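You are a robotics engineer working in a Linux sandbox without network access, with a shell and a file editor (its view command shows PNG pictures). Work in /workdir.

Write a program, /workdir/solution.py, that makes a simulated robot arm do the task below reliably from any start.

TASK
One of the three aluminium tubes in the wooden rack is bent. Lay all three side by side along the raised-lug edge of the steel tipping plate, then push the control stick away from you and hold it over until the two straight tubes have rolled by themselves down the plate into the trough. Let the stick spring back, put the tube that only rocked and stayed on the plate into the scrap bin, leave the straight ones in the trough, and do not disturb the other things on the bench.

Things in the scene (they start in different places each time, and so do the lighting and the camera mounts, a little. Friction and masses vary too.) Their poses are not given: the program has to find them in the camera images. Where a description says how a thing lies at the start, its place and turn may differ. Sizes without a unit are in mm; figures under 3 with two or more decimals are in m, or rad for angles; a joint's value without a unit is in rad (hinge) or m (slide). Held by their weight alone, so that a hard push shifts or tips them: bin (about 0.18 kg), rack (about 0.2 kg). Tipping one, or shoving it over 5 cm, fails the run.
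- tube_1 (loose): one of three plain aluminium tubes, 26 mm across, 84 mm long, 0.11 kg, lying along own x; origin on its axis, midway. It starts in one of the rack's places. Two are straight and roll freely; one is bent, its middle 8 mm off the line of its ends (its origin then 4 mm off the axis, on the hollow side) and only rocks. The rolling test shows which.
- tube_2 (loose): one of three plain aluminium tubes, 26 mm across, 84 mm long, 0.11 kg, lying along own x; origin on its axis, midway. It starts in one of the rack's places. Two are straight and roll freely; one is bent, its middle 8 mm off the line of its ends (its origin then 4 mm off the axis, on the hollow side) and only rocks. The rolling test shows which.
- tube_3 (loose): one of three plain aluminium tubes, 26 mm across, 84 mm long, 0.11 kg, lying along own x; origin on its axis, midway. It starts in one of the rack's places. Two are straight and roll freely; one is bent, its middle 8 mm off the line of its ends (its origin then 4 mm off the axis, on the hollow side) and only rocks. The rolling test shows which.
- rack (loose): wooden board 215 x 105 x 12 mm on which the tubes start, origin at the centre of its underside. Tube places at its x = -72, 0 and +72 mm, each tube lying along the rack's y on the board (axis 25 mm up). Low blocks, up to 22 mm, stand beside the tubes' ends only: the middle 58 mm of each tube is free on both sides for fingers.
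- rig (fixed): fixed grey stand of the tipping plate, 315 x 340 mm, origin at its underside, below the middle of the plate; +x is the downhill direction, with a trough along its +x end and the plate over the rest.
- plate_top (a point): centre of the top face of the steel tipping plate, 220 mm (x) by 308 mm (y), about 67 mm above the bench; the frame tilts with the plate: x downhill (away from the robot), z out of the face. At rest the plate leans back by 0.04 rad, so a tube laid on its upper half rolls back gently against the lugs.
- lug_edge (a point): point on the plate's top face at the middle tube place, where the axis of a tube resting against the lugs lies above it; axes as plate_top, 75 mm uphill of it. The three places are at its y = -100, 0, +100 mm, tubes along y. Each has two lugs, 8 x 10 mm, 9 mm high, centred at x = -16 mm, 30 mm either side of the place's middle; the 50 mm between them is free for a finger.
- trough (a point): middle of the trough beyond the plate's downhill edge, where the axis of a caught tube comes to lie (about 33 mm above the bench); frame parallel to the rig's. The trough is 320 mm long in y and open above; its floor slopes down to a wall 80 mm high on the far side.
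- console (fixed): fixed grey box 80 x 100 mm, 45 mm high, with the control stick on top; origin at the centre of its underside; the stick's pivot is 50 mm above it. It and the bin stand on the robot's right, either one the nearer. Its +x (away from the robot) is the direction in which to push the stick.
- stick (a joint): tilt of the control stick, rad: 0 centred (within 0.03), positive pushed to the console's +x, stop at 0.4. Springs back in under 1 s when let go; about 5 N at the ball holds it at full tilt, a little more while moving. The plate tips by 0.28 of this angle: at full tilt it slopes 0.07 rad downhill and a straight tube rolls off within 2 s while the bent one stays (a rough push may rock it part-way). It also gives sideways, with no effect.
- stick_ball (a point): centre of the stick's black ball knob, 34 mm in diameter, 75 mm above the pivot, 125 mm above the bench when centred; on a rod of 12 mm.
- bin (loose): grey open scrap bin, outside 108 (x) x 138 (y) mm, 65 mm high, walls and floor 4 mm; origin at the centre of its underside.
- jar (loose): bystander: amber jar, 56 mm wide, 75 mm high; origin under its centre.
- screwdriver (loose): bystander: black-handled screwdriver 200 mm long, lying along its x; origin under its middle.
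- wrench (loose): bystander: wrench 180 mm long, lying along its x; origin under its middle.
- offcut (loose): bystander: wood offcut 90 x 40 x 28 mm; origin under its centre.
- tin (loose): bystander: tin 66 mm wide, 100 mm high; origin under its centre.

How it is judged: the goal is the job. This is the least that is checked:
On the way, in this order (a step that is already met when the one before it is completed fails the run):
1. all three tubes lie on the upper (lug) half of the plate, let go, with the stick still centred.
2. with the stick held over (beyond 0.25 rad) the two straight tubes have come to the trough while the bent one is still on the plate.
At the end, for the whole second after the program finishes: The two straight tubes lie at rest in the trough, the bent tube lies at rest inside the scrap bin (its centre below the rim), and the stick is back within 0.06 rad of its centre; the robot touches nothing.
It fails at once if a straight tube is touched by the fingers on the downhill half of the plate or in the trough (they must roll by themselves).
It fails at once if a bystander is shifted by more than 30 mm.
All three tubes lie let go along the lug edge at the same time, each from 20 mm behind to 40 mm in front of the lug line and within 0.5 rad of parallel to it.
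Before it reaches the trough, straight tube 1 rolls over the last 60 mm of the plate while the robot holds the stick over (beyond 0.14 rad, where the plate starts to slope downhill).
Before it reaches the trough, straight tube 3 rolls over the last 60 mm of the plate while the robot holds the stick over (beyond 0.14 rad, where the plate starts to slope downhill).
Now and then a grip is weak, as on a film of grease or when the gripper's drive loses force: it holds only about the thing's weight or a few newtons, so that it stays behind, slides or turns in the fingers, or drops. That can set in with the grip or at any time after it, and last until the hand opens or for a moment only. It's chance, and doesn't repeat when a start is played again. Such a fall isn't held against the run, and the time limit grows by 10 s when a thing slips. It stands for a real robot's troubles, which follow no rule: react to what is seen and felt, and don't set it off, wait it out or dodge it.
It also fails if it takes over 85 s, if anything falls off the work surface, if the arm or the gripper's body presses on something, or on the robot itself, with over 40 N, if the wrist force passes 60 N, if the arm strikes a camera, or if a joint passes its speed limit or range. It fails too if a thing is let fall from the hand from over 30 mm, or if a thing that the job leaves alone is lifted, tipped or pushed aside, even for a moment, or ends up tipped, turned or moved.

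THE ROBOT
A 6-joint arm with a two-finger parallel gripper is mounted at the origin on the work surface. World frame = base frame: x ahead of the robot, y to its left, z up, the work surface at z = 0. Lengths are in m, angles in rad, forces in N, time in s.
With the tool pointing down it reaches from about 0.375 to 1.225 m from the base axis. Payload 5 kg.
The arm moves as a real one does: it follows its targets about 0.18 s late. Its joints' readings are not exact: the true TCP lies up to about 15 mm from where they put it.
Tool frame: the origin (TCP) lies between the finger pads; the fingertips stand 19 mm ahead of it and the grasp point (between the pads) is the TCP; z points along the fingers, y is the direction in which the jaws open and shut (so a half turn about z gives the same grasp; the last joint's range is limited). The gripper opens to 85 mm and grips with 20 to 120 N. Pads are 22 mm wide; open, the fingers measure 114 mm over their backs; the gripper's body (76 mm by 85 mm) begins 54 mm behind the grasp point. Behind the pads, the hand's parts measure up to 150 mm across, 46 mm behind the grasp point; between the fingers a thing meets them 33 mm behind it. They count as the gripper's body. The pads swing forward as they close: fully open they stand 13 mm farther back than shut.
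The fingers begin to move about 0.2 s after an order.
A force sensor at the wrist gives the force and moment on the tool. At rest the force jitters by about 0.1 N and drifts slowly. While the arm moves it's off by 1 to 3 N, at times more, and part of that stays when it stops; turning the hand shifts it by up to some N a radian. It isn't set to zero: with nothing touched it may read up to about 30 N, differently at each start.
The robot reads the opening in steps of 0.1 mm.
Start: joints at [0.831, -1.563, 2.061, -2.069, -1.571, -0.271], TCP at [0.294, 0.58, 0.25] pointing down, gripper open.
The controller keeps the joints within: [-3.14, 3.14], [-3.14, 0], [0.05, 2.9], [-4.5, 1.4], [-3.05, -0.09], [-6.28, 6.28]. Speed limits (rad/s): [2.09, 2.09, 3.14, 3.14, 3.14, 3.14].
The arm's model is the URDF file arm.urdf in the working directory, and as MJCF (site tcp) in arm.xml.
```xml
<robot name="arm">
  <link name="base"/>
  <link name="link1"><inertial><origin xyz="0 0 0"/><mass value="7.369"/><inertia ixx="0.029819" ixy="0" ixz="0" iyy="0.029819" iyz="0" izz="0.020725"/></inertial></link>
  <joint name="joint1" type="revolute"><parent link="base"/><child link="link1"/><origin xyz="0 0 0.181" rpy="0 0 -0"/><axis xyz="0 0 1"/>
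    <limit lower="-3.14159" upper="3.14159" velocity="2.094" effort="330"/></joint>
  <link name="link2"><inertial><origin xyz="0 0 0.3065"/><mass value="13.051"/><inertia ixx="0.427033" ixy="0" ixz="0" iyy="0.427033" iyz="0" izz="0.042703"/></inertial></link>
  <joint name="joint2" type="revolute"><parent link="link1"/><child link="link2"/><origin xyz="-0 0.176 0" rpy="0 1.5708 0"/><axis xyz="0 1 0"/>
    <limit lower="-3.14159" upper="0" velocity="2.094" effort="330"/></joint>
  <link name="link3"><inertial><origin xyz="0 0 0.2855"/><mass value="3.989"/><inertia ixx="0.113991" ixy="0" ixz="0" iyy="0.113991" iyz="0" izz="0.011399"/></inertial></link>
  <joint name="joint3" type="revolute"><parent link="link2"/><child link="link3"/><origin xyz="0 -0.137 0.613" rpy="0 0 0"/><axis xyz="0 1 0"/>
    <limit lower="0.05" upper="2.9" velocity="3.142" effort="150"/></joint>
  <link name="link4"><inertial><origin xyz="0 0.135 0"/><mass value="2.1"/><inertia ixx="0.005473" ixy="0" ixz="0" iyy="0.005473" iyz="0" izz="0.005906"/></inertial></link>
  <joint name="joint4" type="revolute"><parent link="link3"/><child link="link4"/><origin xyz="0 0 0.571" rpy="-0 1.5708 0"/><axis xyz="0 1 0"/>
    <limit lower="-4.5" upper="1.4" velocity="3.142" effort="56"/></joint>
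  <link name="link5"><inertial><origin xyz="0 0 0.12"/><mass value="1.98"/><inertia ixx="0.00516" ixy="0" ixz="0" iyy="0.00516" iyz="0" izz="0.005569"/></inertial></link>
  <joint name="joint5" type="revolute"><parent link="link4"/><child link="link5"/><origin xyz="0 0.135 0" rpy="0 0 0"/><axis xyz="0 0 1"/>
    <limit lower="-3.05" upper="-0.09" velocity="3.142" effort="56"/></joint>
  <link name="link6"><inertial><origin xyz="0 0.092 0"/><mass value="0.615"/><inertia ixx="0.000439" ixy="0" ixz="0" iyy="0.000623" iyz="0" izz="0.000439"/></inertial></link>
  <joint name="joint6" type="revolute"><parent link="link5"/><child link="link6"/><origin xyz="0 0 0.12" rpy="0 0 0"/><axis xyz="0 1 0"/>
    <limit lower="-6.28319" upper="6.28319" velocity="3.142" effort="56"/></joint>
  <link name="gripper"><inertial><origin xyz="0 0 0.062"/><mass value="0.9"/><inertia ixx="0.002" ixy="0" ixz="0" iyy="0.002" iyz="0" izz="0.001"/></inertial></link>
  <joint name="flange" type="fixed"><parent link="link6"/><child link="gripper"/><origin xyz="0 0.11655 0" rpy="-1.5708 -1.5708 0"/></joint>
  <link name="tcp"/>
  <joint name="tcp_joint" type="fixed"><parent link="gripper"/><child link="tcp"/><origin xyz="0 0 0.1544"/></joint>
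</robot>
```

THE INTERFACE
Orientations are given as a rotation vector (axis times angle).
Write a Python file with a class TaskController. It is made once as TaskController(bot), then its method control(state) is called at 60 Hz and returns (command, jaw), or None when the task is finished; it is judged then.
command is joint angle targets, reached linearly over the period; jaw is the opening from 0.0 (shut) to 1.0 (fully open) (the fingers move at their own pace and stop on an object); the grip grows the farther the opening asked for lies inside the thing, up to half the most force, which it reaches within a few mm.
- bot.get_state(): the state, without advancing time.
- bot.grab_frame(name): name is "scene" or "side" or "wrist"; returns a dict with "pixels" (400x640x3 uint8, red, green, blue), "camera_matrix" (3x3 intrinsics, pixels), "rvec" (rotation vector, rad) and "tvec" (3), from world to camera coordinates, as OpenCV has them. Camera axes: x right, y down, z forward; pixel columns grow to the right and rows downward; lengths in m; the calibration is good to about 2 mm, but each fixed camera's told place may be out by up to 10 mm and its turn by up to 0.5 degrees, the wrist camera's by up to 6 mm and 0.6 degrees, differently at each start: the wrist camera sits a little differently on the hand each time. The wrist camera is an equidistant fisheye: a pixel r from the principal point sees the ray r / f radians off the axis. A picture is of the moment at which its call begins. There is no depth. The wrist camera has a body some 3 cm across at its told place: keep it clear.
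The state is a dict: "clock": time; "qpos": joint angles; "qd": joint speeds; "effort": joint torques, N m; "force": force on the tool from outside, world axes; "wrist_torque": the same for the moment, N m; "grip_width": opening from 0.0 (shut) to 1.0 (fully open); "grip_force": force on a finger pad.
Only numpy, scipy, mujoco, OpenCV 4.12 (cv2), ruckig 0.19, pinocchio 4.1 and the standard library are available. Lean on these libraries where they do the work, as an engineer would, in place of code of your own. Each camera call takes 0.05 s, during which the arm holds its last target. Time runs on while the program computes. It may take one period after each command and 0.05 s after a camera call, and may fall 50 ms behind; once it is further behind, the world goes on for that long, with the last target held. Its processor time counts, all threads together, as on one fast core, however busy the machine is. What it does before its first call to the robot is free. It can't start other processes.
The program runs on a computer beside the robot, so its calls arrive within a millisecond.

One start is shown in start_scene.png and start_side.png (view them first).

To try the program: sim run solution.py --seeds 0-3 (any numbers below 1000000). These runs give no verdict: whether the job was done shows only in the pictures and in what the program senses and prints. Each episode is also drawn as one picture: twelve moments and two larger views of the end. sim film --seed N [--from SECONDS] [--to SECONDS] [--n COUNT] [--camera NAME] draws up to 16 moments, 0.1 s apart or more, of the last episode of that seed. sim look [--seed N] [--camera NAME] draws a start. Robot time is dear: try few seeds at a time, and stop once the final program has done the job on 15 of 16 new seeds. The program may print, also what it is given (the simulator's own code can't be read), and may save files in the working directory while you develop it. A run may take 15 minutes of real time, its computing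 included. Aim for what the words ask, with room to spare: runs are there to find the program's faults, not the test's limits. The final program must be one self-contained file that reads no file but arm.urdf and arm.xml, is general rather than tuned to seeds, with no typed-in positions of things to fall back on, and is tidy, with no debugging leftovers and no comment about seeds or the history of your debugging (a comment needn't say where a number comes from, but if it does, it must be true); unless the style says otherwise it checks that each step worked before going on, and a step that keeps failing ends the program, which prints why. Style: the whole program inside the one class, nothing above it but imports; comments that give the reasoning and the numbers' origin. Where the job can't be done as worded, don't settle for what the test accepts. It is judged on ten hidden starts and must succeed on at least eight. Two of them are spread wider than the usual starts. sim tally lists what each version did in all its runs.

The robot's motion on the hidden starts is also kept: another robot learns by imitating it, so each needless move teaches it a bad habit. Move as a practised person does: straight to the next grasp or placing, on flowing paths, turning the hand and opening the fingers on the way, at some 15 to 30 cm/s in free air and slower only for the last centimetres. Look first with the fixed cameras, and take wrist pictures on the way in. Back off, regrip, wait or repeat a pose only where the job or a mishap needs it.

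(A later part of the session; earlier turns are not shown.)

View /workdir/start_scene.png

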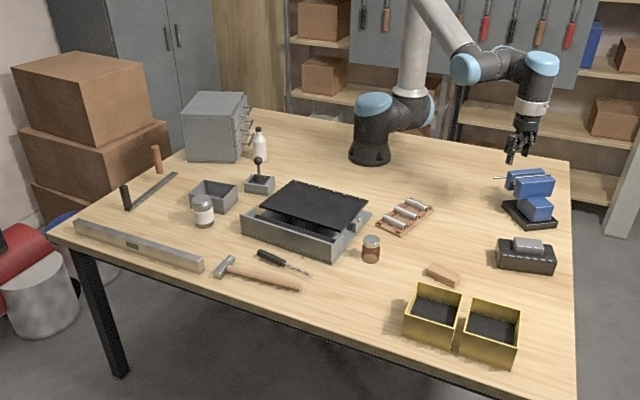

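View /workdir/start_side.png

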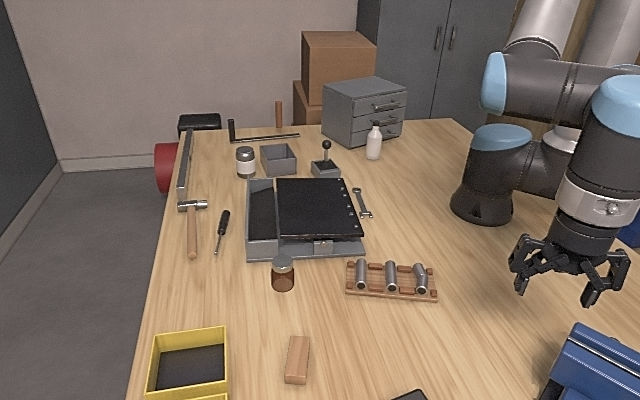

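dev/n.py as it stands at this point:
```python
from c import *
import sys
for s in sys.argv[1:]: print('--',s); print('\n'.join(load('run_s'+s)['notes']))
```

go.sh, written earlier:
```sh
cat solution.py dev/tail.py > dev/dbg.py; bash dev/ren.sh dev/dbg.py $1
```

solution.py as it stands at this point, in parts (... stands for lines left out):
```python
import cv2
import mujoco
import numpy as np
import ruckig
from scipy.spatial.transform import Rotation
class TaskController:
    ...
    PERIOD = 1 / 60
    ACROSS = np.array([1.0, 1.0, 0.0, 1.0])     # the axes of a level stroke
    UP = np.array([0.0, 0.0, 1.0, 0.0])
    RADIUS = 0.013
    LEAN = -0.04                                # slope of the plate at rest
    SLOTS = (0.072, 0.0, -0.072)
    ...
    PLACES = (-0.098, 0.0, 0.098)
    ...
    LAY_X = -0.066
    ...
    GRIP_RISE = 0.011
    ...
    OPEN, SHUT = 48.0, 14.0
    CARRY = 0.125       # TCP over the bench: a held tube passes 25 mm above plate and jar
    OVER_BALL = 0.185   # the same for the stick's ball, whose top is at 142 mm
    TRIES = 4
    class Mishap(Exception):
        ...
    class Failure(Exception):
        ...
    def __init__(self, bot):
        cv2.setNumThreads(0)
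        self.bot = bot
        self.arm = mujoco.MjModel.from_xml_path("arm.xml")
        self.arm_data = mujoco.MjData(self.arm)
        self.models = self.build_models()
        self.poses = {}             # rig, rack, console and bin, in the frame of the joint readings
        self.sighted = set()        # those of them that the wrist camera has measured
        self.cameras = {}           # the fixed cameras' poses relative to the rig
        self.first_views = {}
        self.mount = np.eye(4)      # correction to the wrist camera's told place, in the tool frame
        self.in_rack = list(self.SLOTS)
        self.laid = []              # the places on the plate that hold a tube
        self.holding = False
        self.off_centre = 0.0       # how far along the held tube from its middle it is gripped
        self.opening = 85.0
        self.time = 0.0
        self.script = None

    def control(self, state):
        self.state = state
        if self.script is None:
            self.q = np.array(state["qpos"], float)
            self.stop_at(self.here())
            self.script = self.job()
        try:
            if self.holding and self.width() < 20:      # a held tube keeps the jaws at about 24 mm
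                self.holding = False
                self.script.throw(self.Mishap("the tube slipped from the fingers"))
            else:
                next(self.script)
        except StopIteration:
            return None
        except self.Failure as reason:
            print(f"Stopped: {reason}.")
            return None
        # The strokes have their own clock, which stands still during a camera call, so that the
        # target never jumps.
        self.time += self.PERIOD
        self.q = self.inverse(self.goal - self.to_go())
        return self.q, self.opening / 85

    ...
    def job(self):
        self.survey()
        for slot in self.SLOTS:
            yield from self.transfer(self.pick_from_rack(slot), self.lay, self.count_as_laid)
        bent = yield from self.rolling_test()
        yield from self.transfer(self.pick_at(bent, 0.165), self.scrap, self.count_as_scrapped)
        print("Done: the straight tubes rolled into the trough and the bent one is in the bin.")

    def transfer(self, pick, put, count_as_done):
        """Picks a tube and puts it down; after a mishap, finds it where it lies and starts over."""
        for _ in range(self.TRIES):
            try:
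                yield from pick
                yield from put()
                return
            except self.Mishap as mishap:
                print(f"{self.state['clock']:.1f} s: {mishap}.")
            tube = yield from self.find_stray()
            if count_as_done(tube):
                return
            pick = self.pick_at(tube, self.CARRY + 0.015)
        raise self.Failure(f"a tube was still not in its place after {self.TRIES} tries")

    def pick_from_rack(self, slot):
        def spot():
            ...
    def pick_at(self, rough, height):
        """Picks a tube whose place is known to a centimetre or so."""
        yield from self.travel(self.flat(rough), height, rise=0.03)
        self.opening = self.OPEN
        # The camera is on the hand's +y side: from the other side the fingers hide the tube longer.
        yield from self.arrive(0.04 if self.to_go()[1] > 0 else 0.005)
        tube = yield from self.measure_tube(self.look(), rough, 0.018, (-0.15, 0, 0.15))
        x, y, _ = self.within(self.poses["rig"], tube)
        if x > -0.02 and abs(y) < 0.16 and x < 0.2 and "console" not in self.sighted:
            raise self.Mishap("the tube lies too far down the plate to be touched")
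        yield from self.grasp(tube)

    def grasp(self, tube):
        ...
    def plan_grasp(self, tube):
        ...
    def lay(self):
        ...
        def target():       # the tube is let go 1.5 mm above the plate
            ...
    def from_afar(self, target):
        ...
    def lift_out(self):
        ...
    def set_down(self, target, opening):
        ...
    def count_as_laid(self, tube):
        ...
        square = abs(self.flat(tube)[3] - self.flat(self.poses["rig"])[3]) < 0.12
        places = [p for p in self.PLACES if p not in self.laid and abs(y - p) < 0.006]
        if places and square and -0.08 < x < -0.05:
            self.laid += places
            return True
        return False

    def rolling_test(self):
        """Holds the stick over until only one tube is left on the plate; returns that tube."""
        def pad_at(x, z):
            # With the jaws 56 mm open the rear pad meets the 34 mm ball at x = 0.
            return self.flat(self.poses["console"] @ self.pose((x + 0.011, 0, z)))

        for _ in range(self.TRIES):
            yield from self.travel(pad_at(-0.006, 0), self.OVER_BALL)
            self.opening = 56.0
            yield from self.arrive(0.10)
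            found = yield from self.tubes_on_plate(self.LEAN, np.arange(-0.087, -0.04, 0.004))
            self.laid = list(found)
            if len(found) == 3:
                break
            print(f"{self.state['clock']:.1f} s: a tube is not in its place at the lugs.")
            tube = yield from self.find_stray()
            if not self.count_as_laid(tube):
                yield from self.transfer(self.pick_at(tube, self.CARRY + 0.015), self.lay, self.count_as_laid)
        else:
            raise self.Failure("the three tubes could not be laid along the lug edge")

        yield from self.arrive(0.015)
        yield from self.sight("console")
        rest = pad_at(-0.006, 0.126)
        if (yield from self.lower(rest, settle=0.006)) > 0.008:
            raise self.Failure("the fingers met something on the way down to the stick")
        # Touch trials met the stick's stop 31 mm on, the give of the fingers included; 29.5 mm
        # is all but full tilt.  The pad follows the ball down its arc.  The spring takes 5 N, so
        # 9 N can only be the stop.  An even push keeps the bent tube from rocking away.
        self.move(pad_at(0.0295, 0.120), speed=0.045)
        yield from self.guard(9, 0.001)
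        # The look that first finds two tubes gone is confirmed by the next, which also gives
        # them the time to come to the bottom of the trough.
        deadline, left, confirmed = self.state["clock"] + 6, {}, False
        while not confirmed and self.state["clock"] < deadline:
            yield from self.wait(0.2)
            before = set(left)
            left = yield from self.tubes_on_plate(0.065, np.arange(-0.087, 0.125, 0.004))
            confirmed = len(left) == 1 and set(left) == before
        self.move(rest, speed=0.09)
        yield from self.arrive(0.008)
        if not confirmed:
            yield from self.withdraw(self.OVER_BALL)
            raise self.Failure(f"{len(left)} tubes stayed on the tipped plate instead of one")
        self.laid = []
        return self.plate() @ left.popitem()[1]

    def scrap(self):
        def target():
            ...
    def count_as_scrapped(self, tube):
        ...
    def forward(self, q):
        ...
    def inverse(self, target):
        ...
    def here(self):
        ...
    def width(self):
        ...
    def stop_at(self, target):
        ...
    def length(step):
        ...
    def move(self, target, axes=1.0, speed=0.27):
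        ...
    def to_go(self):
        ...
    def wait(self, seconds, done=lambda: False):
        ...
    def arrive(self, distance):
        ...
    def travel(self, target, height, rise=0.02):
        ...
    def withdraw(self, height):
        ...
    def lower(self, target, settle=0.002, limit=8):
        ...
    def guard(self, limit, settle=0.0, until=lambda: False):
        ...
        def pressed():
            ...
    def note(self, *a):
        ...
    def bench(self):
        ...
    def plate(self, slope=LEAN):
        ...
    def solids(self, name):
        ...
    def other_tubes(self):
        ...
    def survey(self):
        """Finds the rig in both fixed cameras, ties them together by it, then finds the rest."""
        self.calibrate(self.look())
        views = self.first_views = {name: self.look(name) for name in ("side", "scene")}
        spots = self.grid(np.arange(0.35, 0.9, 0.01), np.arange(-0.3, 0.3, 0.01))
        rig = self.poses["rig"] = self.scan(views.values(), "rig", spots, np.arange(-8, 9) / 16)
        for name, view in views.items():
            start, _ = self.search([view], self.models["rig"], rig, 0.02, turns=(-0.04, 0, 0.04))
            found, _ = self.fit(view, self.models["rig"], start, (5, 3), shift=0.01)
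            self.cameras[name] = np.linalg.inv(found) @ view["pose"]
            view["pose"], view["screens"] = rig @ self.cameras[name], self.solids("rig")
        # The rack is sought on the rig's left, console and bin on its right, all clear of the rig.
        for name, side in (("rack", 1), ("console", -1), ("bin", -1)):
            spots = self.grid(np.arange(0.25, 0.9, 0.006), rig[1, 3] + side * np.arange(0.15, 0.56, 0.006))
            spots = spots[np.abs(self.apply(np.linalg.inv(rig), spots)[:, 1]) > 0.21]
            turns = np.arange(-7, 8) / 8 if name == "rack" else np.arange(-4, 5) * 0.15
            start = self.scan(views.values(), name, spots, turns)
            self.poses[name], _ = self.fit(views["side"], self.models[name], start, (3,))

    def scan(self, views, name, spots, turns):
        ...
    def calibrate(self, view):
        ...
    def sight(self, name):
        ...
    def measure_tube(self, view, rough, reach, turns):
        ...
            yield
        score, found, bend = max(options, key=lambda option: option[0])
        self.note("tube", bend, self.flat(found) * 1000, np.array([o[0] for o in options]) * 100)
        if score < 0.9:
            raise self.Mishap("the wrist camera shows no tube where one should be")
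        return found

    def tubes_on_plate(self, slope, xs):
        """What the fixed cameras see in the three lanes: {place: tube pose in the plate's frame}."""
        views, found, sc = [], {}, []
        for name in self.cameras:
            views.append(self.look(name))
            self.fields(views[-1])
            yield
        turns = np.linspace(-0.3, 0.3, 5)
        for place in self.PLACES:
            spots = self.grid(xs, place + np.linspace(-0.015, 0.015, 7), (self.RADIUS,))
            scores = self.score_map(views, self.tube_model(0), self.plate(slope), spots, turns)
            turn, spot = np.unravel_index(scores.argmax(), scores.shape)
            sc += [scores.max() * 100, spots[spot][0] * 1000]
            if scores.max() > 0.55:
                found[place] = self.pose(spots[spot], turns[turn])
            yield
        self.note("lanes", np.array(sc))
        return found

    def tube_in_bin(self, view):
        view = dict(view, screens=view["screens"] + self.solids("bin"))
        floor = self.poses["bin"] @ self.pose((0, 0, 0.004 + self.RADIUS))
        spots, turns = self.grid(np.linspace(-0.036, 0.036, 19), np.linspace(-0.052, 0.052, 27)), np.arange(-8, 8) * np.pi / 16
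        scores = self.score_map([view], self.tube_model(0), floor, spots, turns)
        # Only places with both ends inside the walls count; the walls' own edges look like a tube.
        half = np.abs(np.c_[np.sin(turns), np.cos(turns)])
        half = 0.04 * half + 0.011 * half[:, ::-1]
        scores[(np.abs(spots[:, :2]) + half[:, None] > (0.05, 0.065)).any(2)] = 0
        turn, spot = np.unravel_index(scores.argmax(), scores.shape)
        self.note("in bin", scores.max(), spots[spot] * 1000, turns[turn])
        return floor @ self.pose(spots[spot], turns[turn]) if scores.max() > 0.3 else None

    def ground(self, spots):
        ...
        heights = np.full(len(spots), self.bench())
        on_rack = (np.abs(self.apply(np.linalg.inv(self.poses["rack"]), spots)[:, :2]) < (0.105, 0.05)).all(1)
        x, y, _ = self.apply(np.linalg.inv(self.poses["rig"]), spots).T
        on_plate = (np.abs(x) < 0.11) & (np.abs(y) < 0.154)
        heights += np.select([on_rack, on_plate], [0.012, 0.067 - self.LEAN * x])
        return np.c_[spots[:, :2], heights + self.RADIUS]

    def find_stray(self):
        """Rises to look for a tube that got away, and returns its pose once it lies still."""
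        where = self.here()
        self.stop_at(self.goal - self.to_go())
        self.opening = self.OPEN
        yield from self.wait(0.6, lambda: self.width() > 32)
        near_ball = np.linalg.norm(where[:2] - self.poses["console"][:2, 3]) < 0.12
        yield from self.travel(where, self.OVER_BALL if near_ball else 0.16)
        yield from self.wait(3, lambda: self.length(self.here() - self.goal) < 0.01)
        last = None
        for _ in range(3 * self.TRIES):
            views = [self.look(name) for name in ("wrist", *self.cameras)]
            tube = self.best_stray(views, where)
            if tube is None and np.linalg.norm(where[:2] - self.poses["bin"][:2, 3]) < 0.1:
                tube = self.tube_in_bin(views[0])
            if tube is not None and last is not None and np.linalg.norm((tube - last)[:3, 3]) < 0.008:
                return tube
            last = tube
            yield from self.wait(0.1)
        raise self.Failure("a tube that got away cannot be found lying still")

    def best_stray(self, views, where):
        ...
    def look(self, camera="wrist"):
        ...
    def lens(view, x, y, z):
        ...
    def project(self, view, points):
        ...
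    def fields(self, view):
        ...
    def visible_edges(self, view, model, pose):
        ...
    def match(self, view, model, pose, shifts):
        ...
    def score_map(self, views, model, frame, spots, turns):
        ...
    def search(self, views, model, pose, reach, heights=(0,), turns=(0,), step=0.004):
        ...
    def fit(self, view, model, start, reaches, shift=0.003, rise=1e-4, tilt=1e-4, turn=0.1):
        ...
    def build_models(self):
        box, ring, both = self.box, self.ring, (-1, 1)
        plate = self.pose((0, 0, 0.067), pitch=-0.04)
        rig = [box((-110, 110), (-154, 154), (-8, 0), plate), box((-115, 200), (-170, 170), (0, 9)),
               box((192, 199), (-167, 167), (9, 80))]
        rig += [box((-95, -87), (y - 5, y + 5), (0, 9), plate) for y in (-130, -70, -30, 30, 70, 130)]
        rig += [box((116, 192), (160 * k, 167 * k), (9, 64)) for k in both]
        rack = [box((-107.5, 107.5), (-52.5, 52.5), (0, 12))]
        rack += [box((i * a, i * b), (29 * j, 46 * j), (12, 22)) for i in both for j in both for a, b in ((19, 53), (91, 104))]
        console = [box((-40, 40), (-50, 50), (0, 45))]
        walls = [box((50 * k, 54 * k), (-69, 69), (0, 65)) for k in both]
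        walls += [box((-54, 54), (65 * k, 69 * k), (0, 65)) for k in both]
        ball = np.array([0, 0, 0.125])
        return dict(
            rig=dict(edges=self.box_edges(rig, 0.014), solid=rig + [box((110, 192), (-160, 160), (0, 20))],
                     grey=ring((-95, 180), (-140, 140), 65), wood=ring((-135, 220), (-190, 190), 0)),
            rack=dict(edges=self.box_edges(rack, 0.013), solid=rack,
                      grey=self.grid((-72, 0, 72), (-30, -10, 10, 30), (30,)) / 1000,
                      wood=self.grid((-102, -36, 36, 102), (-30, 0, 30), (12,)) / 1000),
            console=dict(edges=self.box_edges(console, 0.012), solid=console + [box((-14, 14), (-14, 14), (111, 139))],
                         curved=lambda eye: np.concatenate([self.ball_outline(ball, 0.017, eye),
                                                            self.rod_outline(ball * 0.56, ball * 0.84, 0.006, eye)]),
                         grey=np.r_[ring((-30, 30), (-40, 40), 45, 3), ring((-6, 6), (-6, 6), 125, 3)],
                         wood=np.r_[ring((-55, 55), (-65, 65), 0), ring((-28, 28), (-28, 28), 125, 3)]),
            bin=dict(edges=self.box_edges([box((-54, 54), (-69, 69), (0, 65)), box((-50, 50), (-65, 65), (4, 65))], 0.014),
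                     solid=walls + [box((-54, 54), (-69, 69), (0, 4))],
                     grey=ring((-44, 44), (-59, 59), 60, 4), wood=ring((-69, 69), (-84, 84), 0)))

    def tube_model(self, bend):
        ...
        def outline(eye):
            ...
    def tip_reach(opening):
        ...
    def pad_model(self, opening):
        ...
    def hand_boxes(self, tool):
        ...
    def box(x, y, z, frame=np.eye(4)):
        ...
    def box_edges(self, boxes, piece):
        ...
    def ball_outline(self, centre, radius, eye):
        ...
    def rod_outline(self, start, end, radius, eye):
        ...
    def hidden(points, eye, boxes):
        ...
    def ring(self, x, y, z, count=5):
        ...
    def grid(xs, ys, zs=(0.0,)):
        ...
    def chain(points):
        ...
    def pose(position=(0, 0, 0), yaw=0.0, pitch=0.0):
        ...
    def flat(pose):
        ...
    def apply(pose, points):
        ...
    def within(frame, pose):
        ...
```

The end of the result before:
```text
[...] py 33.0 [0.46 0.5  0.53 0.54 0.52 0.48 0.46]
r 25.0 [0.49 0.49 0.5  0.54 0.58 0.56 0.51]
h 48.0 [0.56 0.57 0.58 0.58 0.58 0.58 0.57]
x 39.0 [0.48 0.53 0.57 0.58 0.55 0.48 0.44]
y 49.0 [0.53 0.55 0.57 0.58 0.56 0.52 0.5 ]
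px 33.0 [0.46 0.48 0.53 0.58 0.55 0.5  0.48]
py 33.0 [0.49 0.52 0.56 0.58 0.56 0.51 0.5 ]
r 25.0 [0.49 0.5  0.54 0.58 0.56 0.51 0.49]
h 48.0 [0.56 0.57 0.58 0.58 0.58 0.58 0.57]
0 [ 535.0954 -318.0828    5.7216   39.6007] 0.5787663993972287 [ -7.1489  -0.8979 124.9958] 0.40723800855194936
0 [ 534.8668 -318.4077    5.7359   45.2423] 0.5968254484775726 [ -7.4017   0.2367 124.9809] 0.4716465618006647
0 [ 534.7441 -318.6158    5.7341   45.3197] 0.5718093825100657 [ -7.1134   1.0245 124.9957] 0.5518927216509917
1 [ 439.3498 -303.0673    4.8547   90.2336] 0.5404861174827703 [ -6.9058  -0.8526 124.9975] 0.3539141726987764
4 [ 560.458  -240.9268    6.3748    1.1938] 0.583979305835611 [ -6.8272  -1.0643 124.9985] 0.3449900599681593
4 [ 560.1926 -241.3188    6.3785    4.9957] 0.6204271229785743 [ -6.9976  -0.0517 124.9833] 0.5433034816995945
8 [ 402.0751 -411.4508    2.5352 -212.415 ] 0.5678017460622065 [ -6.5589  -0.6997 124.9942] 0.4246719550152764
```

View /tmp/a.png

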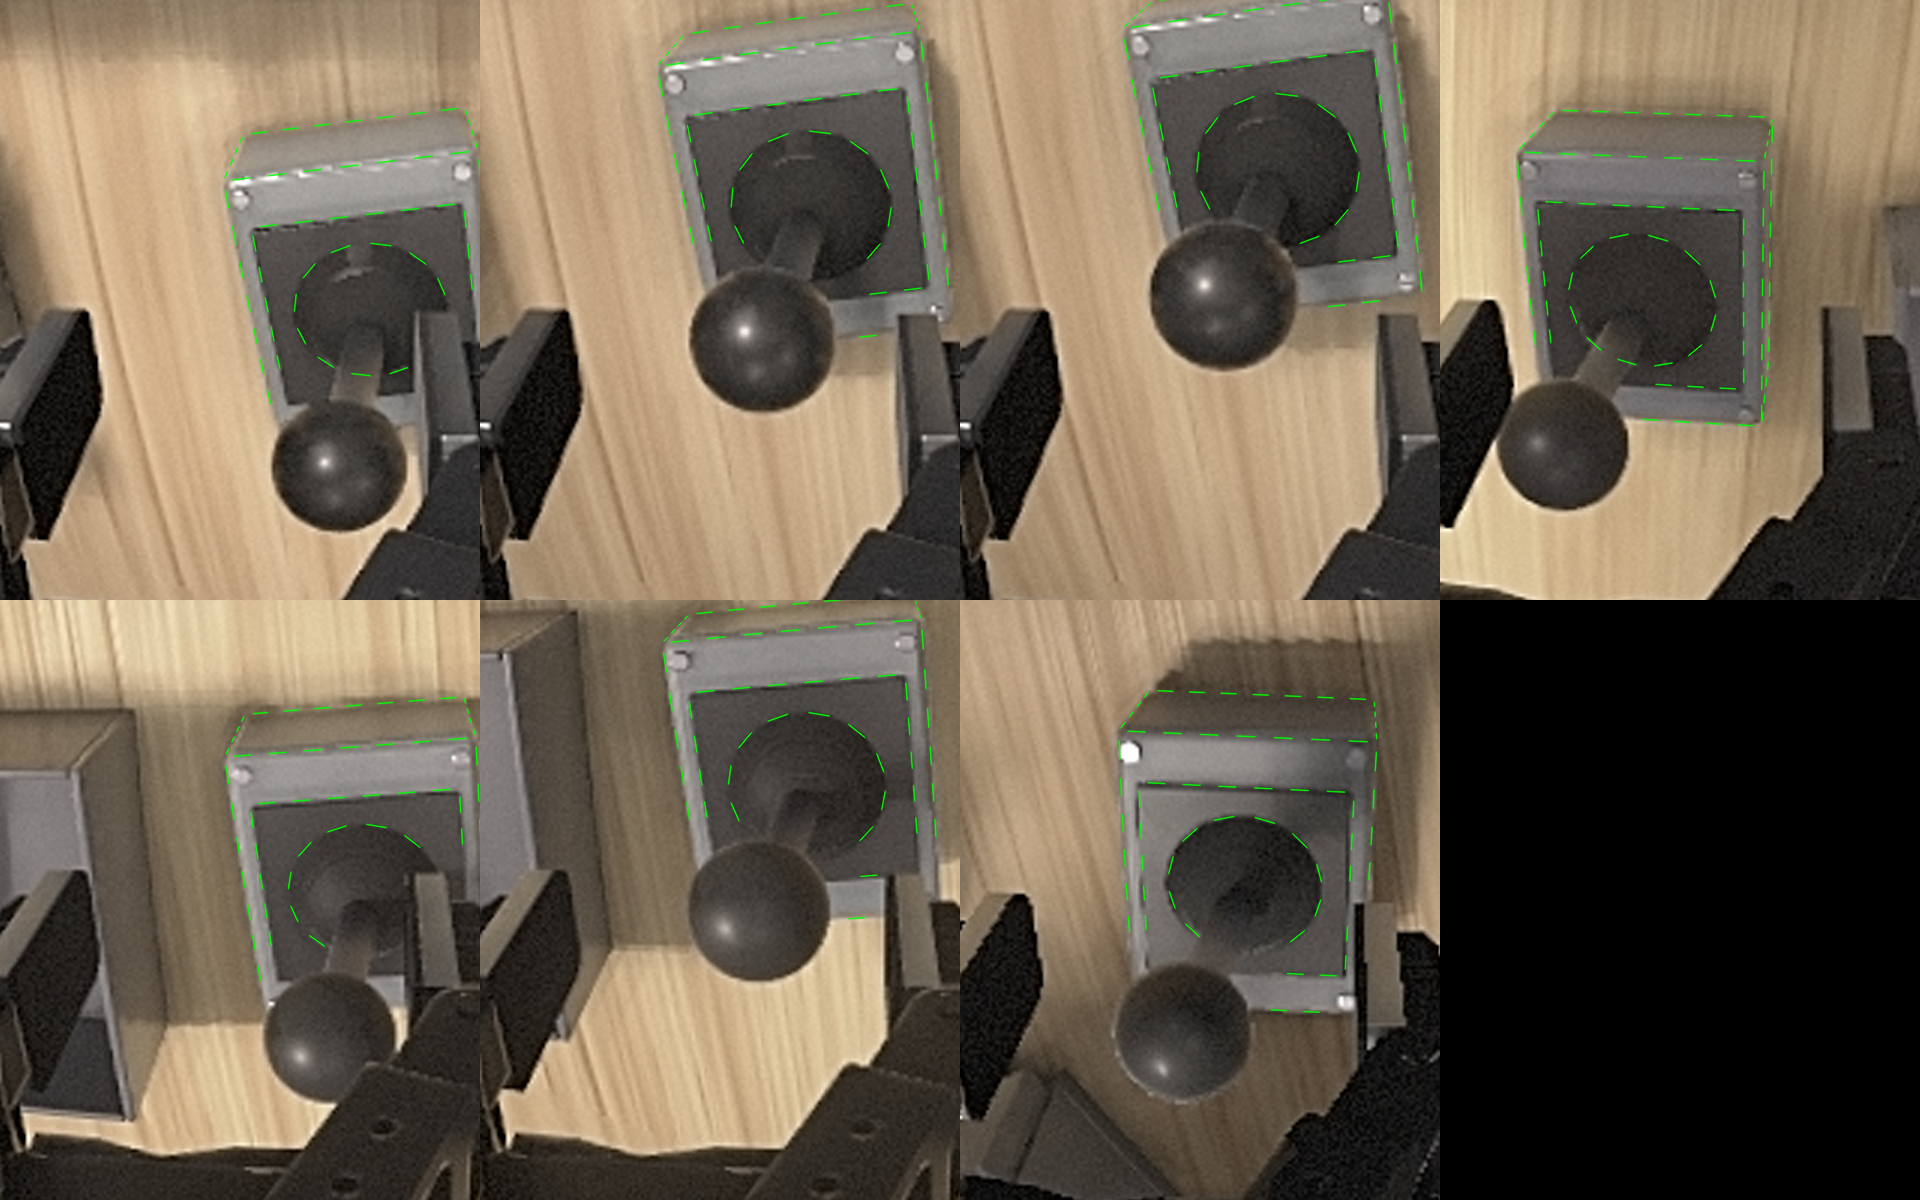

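```bash
cd /workdir; python - <<'E'
s=open('solution.py').read()
def rep(a,b,n=1):
    global s
    assert s.count(a)>=1,a
    s=s.replace(a,b)
def between(a,b,new):
    global s
    i=s.index(a); j=s.index(b,i); s=s[:i]+new+s[j:]
between('    def rolling_test','    def scrap','''    def pad_at(self, x, z):
        """The hand pose that, with the jaws 56 mm open, holds the 34 mm ball at x on the console."""
        return self.flat(self.poses["console"] @ self.pose((x + 0.011, 0, z)))

    def go_to_stick(self):
        """Sets off for the stick; on the way the fixed cameras check the row of tubes."""
        for _ in range(self.TRIES):
            yield from self.travel(self.pad_at(-0.014, 0), self.OVER_BALL)
            self.opening = 56.0
            yield from self.arrive(0.12)
            on_plate, _ = yield from self.read_lanes(-0.06)
            self.laid = [place for place, x in on_plate.items() if x < -0.035]
            if len(self.laid) == 3:
                return
            print(f"{self.state['clock']:.1f} s: a tube is not in its place at the lugs.")
            tube = yield from self.find_stray(self.flat(self.plate() @ self.pose((-0.075, 0, 0))))
            if not self.count_as_laid(tube):
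                yield from self.transfer(self.pick_at(tube, self.CARRY + 0.015), self.lay, self.count_as_laid)
        raise self.Failure("the three tubes could not be laid along the lug edge")

    def rolling_test(self):
        """Holds the stick over until two tubes are in the trough; returns the one that stayed."""
        yield from self.arrive(0.01)
        yield from self.sight("console")
        # Plate and stick are linked, and the tubes' weight draws the ball 7 mm back (measured in
        # wrist pictures).  The pad comes down behind that and first eases the stick to its centre,
        # so that the test begins with the stick centred and the tubes at rest.
        if (yield from self.lower(self.pad_at(-0.014, 0.126), settle=0.012)) > 0.008:
            raise self.Failure("the fingers met something on the way down to the stick")
        self.move(self.pad_at(0.0005, 0.126), speed=0.045)
        yield from self.guard(12, 0.0005)
        # Touch trials met the stop 31 mm on, the give of the fingers included, so 28.5 mm is all
        # but full tilt.  The pad follows the ball down its arc.  Spring and friction make some
        # 7 N, so 12 N can only be the stop.  An even push keeps the bent tube from rocking away.
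        self.move(self.pad_at(0.0285, 0.121), speed=0.045)
        yield from self.guard(12, 0.001)
        deadline = self.state["clock"] + 5      # a straight tube needs 2 s at the most
        while True:
            yield from self.wait(0.15)
            stayed, caught = yield from self.read_lanes(0.06)
            sorted_out = len(stayed) == 1 and len(caught - set(stayed)) == 2
            if sorted_out or self.state["clock"] > deadline:
                break
        self.move(self.pad_at(-0.009, 0.126), speed=0.09)
        yield from self.arrive(0.012)
        if len(stayed) != 1 or not caught:
            yield from self.withdraw(self.OVER_BALL)
            raise self.Failure(f"the rolling test left {len(stayed)} tubes on the plate and {len(caught)} seen in the trough")
        if not sorted_out:
            print("Two tubes rolled off the plate, but the trough's wall hides one of them.")
        self.laid, self.tested = [], True
        place, x = stayed.popitem()
        return self.plate() @ self.pose((x, place, self.RADIUS))

    def leave_stick(self):
        """Starts to rise off the ball, and sees that it has sprung back."""
        self.move(self.UP * (self.bench() + 0.165), self.UP)
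        yield from self.wait(1, lambda: self.to_go()[2] < 0.02)
        spots = self.grid(np.linspace(-0.012, 0.03, 43), (-0.002, 0, 0.002), (0.125,))
        for _ in range(self.TRIES):
            scores = self.score_map([self.look()], self.models["ball"], self.poses["console"], spots, (0,))
            self.note("ball", spots[scores.argmax()] * 1000, scores.max())
            if spots[scores.argmax(), 0] < 0.0045:      # 0.06 rad on the 75 mm stick
                return
            yield from self.wait(0.3)
        raise self.Failure("the stick does not spring back")

''')
between('    def tubes_on_plate','    def tube_in_bin','''    def read_lanes(self, slope):
        """What the fixed cameras see in the three lanes: {place: x} on the plate, {place} in the trough.

        A tube's few pixels are best told by what has changed since the start.  Plate and trough
        are smooth, and so is their glare, while a tube adds light and dark bands across its lane.
        In trials a tube measured over 0.1 and a bare lane under 0.03.
        """
        def banding(name, now, then, xs, ys, z):
            points = self.grid(xs, ys, (z,)).reshape(len(xs), len(ys), 3)
            first = dict(self.first_views[name], pose=views[name]["pose"])
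            new, old = (cv2.remap(view["image"], self.project(view, self.apply(frame, points)).astype(np.float32),
                                  None, cv2.INTER_LINEAR)[..., 0] for view, frame in ((views[name], now), (first, then)))
            change = cv2.blur(new - old, (5, 1))
            return np.convolve(np.abs(change[3:] - change[:-3]).mean(1), np.ones(14) / 14, "valid")

        views, on_plate, in_trough, rig, sc = {}, {}, set(), self.poses["rig"], []
        for name in self.cameras:
            views[name] = self.look(name)
            yield
        xs = np.arange(-0.08, 0.1, 0.002)
        for place in self.PLACES:
            ys = place + np.linspace(-0.022, 0.022, 12)
            bands = np.mean([banding(name, self.plate(slope), self.plate(), xs, ys, self.RADIUS) for name in views], 0)
            if bands.max() > 0.06:
                on_plate[place] = xs[bands.argmax() + 8]    # the middle of the 32 mm that were summed
            # Only the side camera sees into the trough, and less well behind its near end wall.
            t = banding("side", rig, rig, np.arange(0.15, 0.195, 0.002), ys - 0.015, 0.036).max()
            if t > 0.06:
                in_trough.add(place)
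            sc += [bands.max() * 100, t * 100]
        self.note("lanes", np.array(sc))
        return on_plate, in_trough

''')
rep('''        bent = yield from self.rolling_test()
''','''        yield from self.go_to_stick()
        bent = yield from self.rolling_test()
        yield from self.leave_stick()
''')
rep('''yield from self.travel(self.flat(rough), height, rise=0.03)''','''yield from self.travel(self.flat(rough), height, rise=0.012)''')
rep('''"console" not in self.sighted:''','''not self.tested:''')
rep('''        self.holding = False
        self.off_centre''','''        self.tested = False
        self.holding = False
        self.off_centre''')
rep('tube = yield from self.find_stray()','tube = yield from self.find_stray(self.here())')
rep('''    def find_stray(self):''','''    def find_stray(self, where):''')
rep('''        where = self.here()
''','')
rep('''near_ball = np.linalg.norm(where[:2] - self.poses["console"][:2, 3]) < 0.12''','''near_ball = np.linalg.norm(self.here()[:2] - self.poses["console"][:2, 3]) < 0.15''')
rep('''        console = [box((-40, 40), (-50, 50), (0, 45))]
''','''        console = [box((-39, 39), (-49, 49), (0, 45))]      # its rounded edges show 1 mm inside its size
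        corners = np.array([(-1, -1), (1, -1), (1, 1), (-1, 1), (-1, -1)]) * 0.033
        panel = np.concatenate([self.chain(np.linspace((*a, 0.046), (*b, 0.046), 7)) for a, b in self.chain(corners)])
        angle = np.linspace(0, 2 * np.pi, 13)
        boot = self.chain(np.c_[25 * np.cos(angle), 25 * np.sin(angle), np.full(13, 48)] / 1000)
''')
between('            console=dict(','            bin=dict','''            # With tubes on the plate the stick leans, so close to it counts only as hiding things.
            console=dict(edges=np.r_[self.box_edges(console, 0.012), panel, boot],
                         solid=console + [box((-22, 12), (-15, 15), (108, 140))],
                         grey=ring((-30, 30), (-40, 40), 45, 3), wood=ring((-55, 55), (-65, 65), 0)),
            console_and_stick=dict(edges=self.box_edges(console, 0.012), solid=console,
                                   curved=lambda eye: np.r_[self.ball_outline(ball, 0.017, eye),
                                                            self.rod_outline(ball * 0.56, ball * 0.84, 0.006, eye)],
                                   grey=np.r_[ring((-30, 30), (-40, 40), 45, 3), ring((-6, 6), (-6, 6), 125, 3)],
                                   wood=np.r_[ring((-55, 55), (-65, 65), 0), ring((-28, 28), (-28, 28), 125, 3)]),
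            ball=dict(edges=np.zeros((0, 2, 3)), solid=[], curved=lambda eye: self.ball_outline(0 * ball, 0.017, eye),
                      grey=ring((-8, 8), (-8, 8), 0, 3), wood=np.zeros((0, 3))),
''')
rep('''            start = self.scan(views.values(), name, spots, turns)
            self.poses[name], _ = self.fit(views["side"], self.models[name], start, (3,))''','''            shape = "console_and_stick" if name == "console" else name
            start = self.scan(views.values(), shape, spots, turns)
            self.poses[name], _ = self.fit(views["side"], self.models[shape], start, (3,))''')
open('solution.py','w').write(s)
E
bash dev/go.sh 2,3,5,6,7,9 | grep -v drawn; python dev/n.py 2 3 5 6 7 9 | grep -v 'scan\|pads'
```

```text
seed 2: ran (34.05 s, 0.35 s of it while the program computed)
  peaks (forces smoothed over 0.04 s; joint_speed as a share of its limit): {'wrist_N': 8.76, 'joint_speed': 0.38}
  printed:
    Done: the straight tubes rolled into the trough and the bent one is in the bin.
seed 3: ran (33.99 s, 0.46 s of it while the program computed)
  peaks (forces smoothed over 0.04 s; joint_speed as a share of its limit): {'wrist_N': 8.62, 'joint_speed': 0.38}
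  printed:
    Done: the straight tubes rolled into the trough and the bent one is in the bin.
seed 5: ran (36.9 s, 0.47 s of it while the program computed)
  peaks (forces smoothed over 0.04 s; joint_speed as a share of its limit): {'wrist_N': 9.12, 'joint_speed': 0.3}
  printed:
    Done: the straight tubes rolled into the trough and the bent one is in the bin.
seed 6: ran (34.78 s, 0.42 s of it while the program computed)
  peaks (forces smoothed over 0.04 s; joint_speed as a share of its limit): {'wrist_N': 8.2, 'joint_speed': 0.37}
  printed:
    Done: the straight tubes rolled into the trough and the bent one is in the bin.
seed 7: ran (36.79 s, 0.41 s of it while the program computed)
  peaks (forces smoothed over 0.04 s; joint_speed as a share of its limit): {'wrist_N': 7.1, 'joint_speed': 0.33}
  printed:
    Done: the straight tubes rolled into the trough and the bent one is in the bin.
seed 9: ran (36.08 s, 0.36 s of it while the program computed)
  peaks (forces smoothed over 0.04 s; joint_speed as a share of its limit): {'wrist_N': 8.69, 'joint_speed': 0.41}
  printed:
    Done: the straight tubes rolled into the trough and the bent one is in the bin.
6 run
-- 2
2.43 sight rack [485.  282.8   5.3 -22.1] [35.9 48.4 48.4 48.4 48.5 48.3]
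2.48 tube -0.008 [553.2 283.6  30.1 -32.6] [135.4 156.3  95.8]
5.88 sight rig [544.1 -10.    6.2 -85.1] [50.5 50.7 62.  61.8 62.1 61.9]
9.05 sight rack [483.8 284.1   5.7 -25.7] [40.2 35.9]
9.10 tube 0.0 [481.9 284.6  30.7 -25.7] [178.5 156.1 162.2]
14.93 sight rack [483.2 283.8   5.9 -19.6] [42.9 42.9]
14.98 tube 0.0 [409.3 285.7  30.9 -10.3] [178.3 144.5 157.7]
20.57 lanes [17.5  2.3 17.   2.9 18.7  1.7]
21.07 sight console [ 442.5 -304.8    5.6  -85.7] [57.3]
24.12 lanes [20.   2.  22.   1.8 22.6  2.2]
24.40 lanes [20.1  2.  23.5  2.  24.1  1.7]
24.68 lanes [19.9  1.8 14.3  1.4 16.2  2. ]
24.97 lanes [20.1  2.4  2.6 20.7  2.4 21.7]
25.72 ball [ -0.   2. 125.] 1.705
26.83 tube -0.008 [ 464.  -101.1   82.8  -62.3] [128.4 202.8  93.8]
30.22 sight bin [ 576.7 -378.2    5.6 -126.4] [46.5]
32.70 in bin 0.88 [0. 0. 0.] -1.374
-- 3
2.23 sight rack [392.7 325.1   6.6  74. ] [40.9 53.1 53.1 52.9 53.  53.1]
2.27 tube -0.008 [460.3 332.   31.3  72.3] [151.4 210.6 109.3]
5.67 sight rig [518.5  39.4   5.4  16.4] [47.7 65.9 66.2 65.9 65.8 50.9]
8.74 sight rack [392.  323.7   4.9  77.3] [50.1 50.4]
8.79 tube 0.0 [391.4 325.1  29.9  76.1] [204.3 183.7 173.3]
14.71 sight rack [392.1 324.1   4.9  76.2] [52.  51.9]
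14.76 tube 0.0 [319.8 315.4  29.9  78.7] [201.6 179.  157.2]
20.51 lanes [19.6  2.2 18.4  2.2 19.2  1.9]
21.01 sight console [ 430.8 -282.6    4.8  149.5] [51.7]
23.88 lanes [21.4  2.2 22.7  1.7 24.2  1.8]
24.16 lanes [21.   2.9 23.1  2.7 25.   1.8]
24.44 lanes [21.4  2.4 22.5  1.7 23.5  1.5]
24.73 lanes [21.2  2.4  2.5 34.1  2.5 33.9]
25.48 ball [  1.   0. 125.] 1.701
26.68 tube -0.008 [447.8 -61.1  81.9  35. ] [138.2 194.7  82.8]
30.19 sight bin [ 572.7 -337.9    4.8 -113.6] [31.2]
32.64 in bin 0.748 [4. 0. 0.] -1.374
-- 5
2.46 sight rack [ 513.7  369.1    5.7 -195.2] [32.1 36.  47.7 47.5 48.  47.7]
2.51 tube 0.0 [ 584.   355.3   30.8 -206. ] [197.2 155.9 145.8]
6.21 sight rig [513.4  -4.    6.4 -46.9] [52.1 51.9 65.2 65.3 65.3 65.3]
9.66 sight rack [ 513.5  369.4    6.  -199.6] [44.2 44.1]
9.71 tube -0.008 [ 510.5  374.    31.  -200. ] [171.1 211.1 141.1]
16.23 sight rack [ 513.8  369.6    6.1 -204.3] [42.8 42.3]
16.27 tube 0.0 [ 449.1  386.6   31.1 -194.9] [184.3 151.9 160.3]
22.48 lanes [19.6  1.6 21.6  1.4 24.   1.7]
22.98 sight console [ 550.8 -360.5    6.    56.9] [57.]
25.99 lanes [24.9  1.5 25.4  1.3 26.6  1.2]
26.27 lanes [26.4  2.1 25.4  1.6 28.5  1.4]
26.56 lanes [16.8  1.5 26.   1.3 15.6  1.2]
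26.84 lanes [ 1.9 23.2 25.6  3.1  1.7 28.4]
27.59 ball [  1.   0. 125.] 1.845
29.34 tube -0.008 [ 4.423e+02 -4.000e-01  8.320e+01 -5.050e+01] [135.9 217.5 104.7]
33.02 sight bin [ 414.1 -406.4    5.9  104.8] [48.3]
35.49 in bin 0.825 [4. 0. 0.] -1.374
-- 6
2.34 sight rack [ 473.6  323.8    6.4 -101.3] [40.6 51.6 52.6 52.7 52.8 45.1]
2.39 tube -0.008 [ 540.6  315.3   31.4 -110.7] [144.1 198.1 105.4]
5.86 sight rig [544.6   1.    6.  -23.3] [60.4 60.7 70.6 70.6 70.4 54.3]
9.11 sight rack [472.5 323.3   5.5 -98.1] [47.5 48. ]
9.16 tube 0.0 [472.9 327.2  30.5 -93.8] [220.  166.2 179.5]
15.29 sight rack [472.6 323.7   5.6 -97.5] [48.  47.7]
15.34 tube 0.0 [ 400.5  328.3   30.6 -100.4] [219.7 161.  171.1]
21.23 lanes [17.5  5.8 18.8  3.3 17.6  2.6]
21.73 sight console [ 428.6 -331.7    5.5   98.7] [56.9]
24.64 lanes [22.4  2.8 23.   2.2 22.8  3.4]
24.93 lanes [22.3  2.7 20.3  1.8 22.   3.3]
25.21 lanes [22.1  3.2 10.2  2.  10.9  2.5]
25.49 lanes [22.2  3.4  1.7 22.2  1.8 22.8]
26.24 ball [ -0.   0. 125.] 1.893
27.51 tube -0.008 [471.2 -96.3  82.7   3.2] [143.  217.5 108.8]
30.93 sight bin [ 576.3 -399.1    5.5 -107.7] [49.1]
33.38 in bin 0.596 [0. 0. 0.] -1.571
-- 7
2.39 sight rack [ 520.4  386.8    6.9 -127.4] [39.1 43.4 59.6 59.5 59.7 46.5]
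2.44 tube -0.008 [ 587.4  382.1   31.9 -127.6] [148.  197.7 110.7]
6.36 sight rig [531.3 -39.1   6.1 -49.2] [56.7 69.6 69.6 69.3 69.3 56.6]
9.94 sight rack [ 518.6  387.2    5.5 -122.2] [42.9 42.5]
9.99 tube 0.0 [ 518.   387.5   30.5 -121.2] [228.7 183.3 185.4]
16.88 sight rack [ 518.9  388.     5.6 -121.4] [45.9 45.9]
16.93 tube 0.0 [ 446.8  397.6   30.5 -122. ] [214.2 166.3 176.6]
23.27 lanes [16.4  3.4 16.5  4.1 17.5  3.7]
23.77 sight console [ 566.3 -387.4    5.4 -187.3] [62.]
26.64 lanes [16.9  3.7 18.7  4.6 20.7  3.1]
26.93 lanes [16.6  3.  20.8  5.2 22.6  2.8]
27.21 lanes [16.8  3.3 11.5  4.9 12.4  3.3]
27.49 lanes [16.9  2.7  1.4 24.5  1.5 23.3]
28.24 ball [ -0.   0. 125.] 1.848
29.62 tube -0.008 [ 454.1 -134.6   82.5  -20.9] [155.1 221.6 105.9]
32.99 sight bin [ 421.4 -379.1    5.4   41.5] [51.1]
35.44 in bin 0.756 [ 0. -8.  0.] -1.571
-- 9
1.94 sight rack [436.  416.9   5.  370.4] [32.5 33.3 36.6 36.7 37.1 35.9]
1.99 tube 0.0 [503.1 443.8  30.6 365.2] [152.  129.4 126.9]
5.79 sight rig [516.8  44.4   5.9  55.4] [43.5 44.1 55.3 55.3 55.3 55.3]
9.24 sight rack [434.  416.7   5.5 365.4] [32.3 32.2]
9.29 tube -0.008 [430.9 418.   30.5 358.6] [112.8 127.5 107.8]
15.69 sight rack [433.7 416.9   5.6 361.6] [31.8 31.7]
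15.74 tube 0.0 [361.5 388.1  30.6 337.2] [110.9  92.4 105. ]
21.57 lanes [17.9  2.5 21.2  1.5 22.3  1.1]
22.07 sight console [ 554.6 -259.5    5.4  146.6] [49.5]
25.14 lanes [21.3  2.4 25.   2.3 25.   0.9]
25.43 lanes [20.7  2.5 24.6  2.3 24.4  0.9]
25.71 lanes [ 9.9  2.4 25.2  1.9 14.5  0.8]
25.99 lanes [ 4.6 20.2 24.7  3.1  2.7 25. ]
26.74 ball [ -0.   0. 125.] 1.531
28.27 tube -0.008 [444.2  40.3  82.6  71.4] [106.2 171.6  98.2]
32.09 sight bin [ 418.6 -405.8    5.4  122. ] [36.2]
34.73 in bin 0.691 [ 0. -4.  0.] -1.571
```

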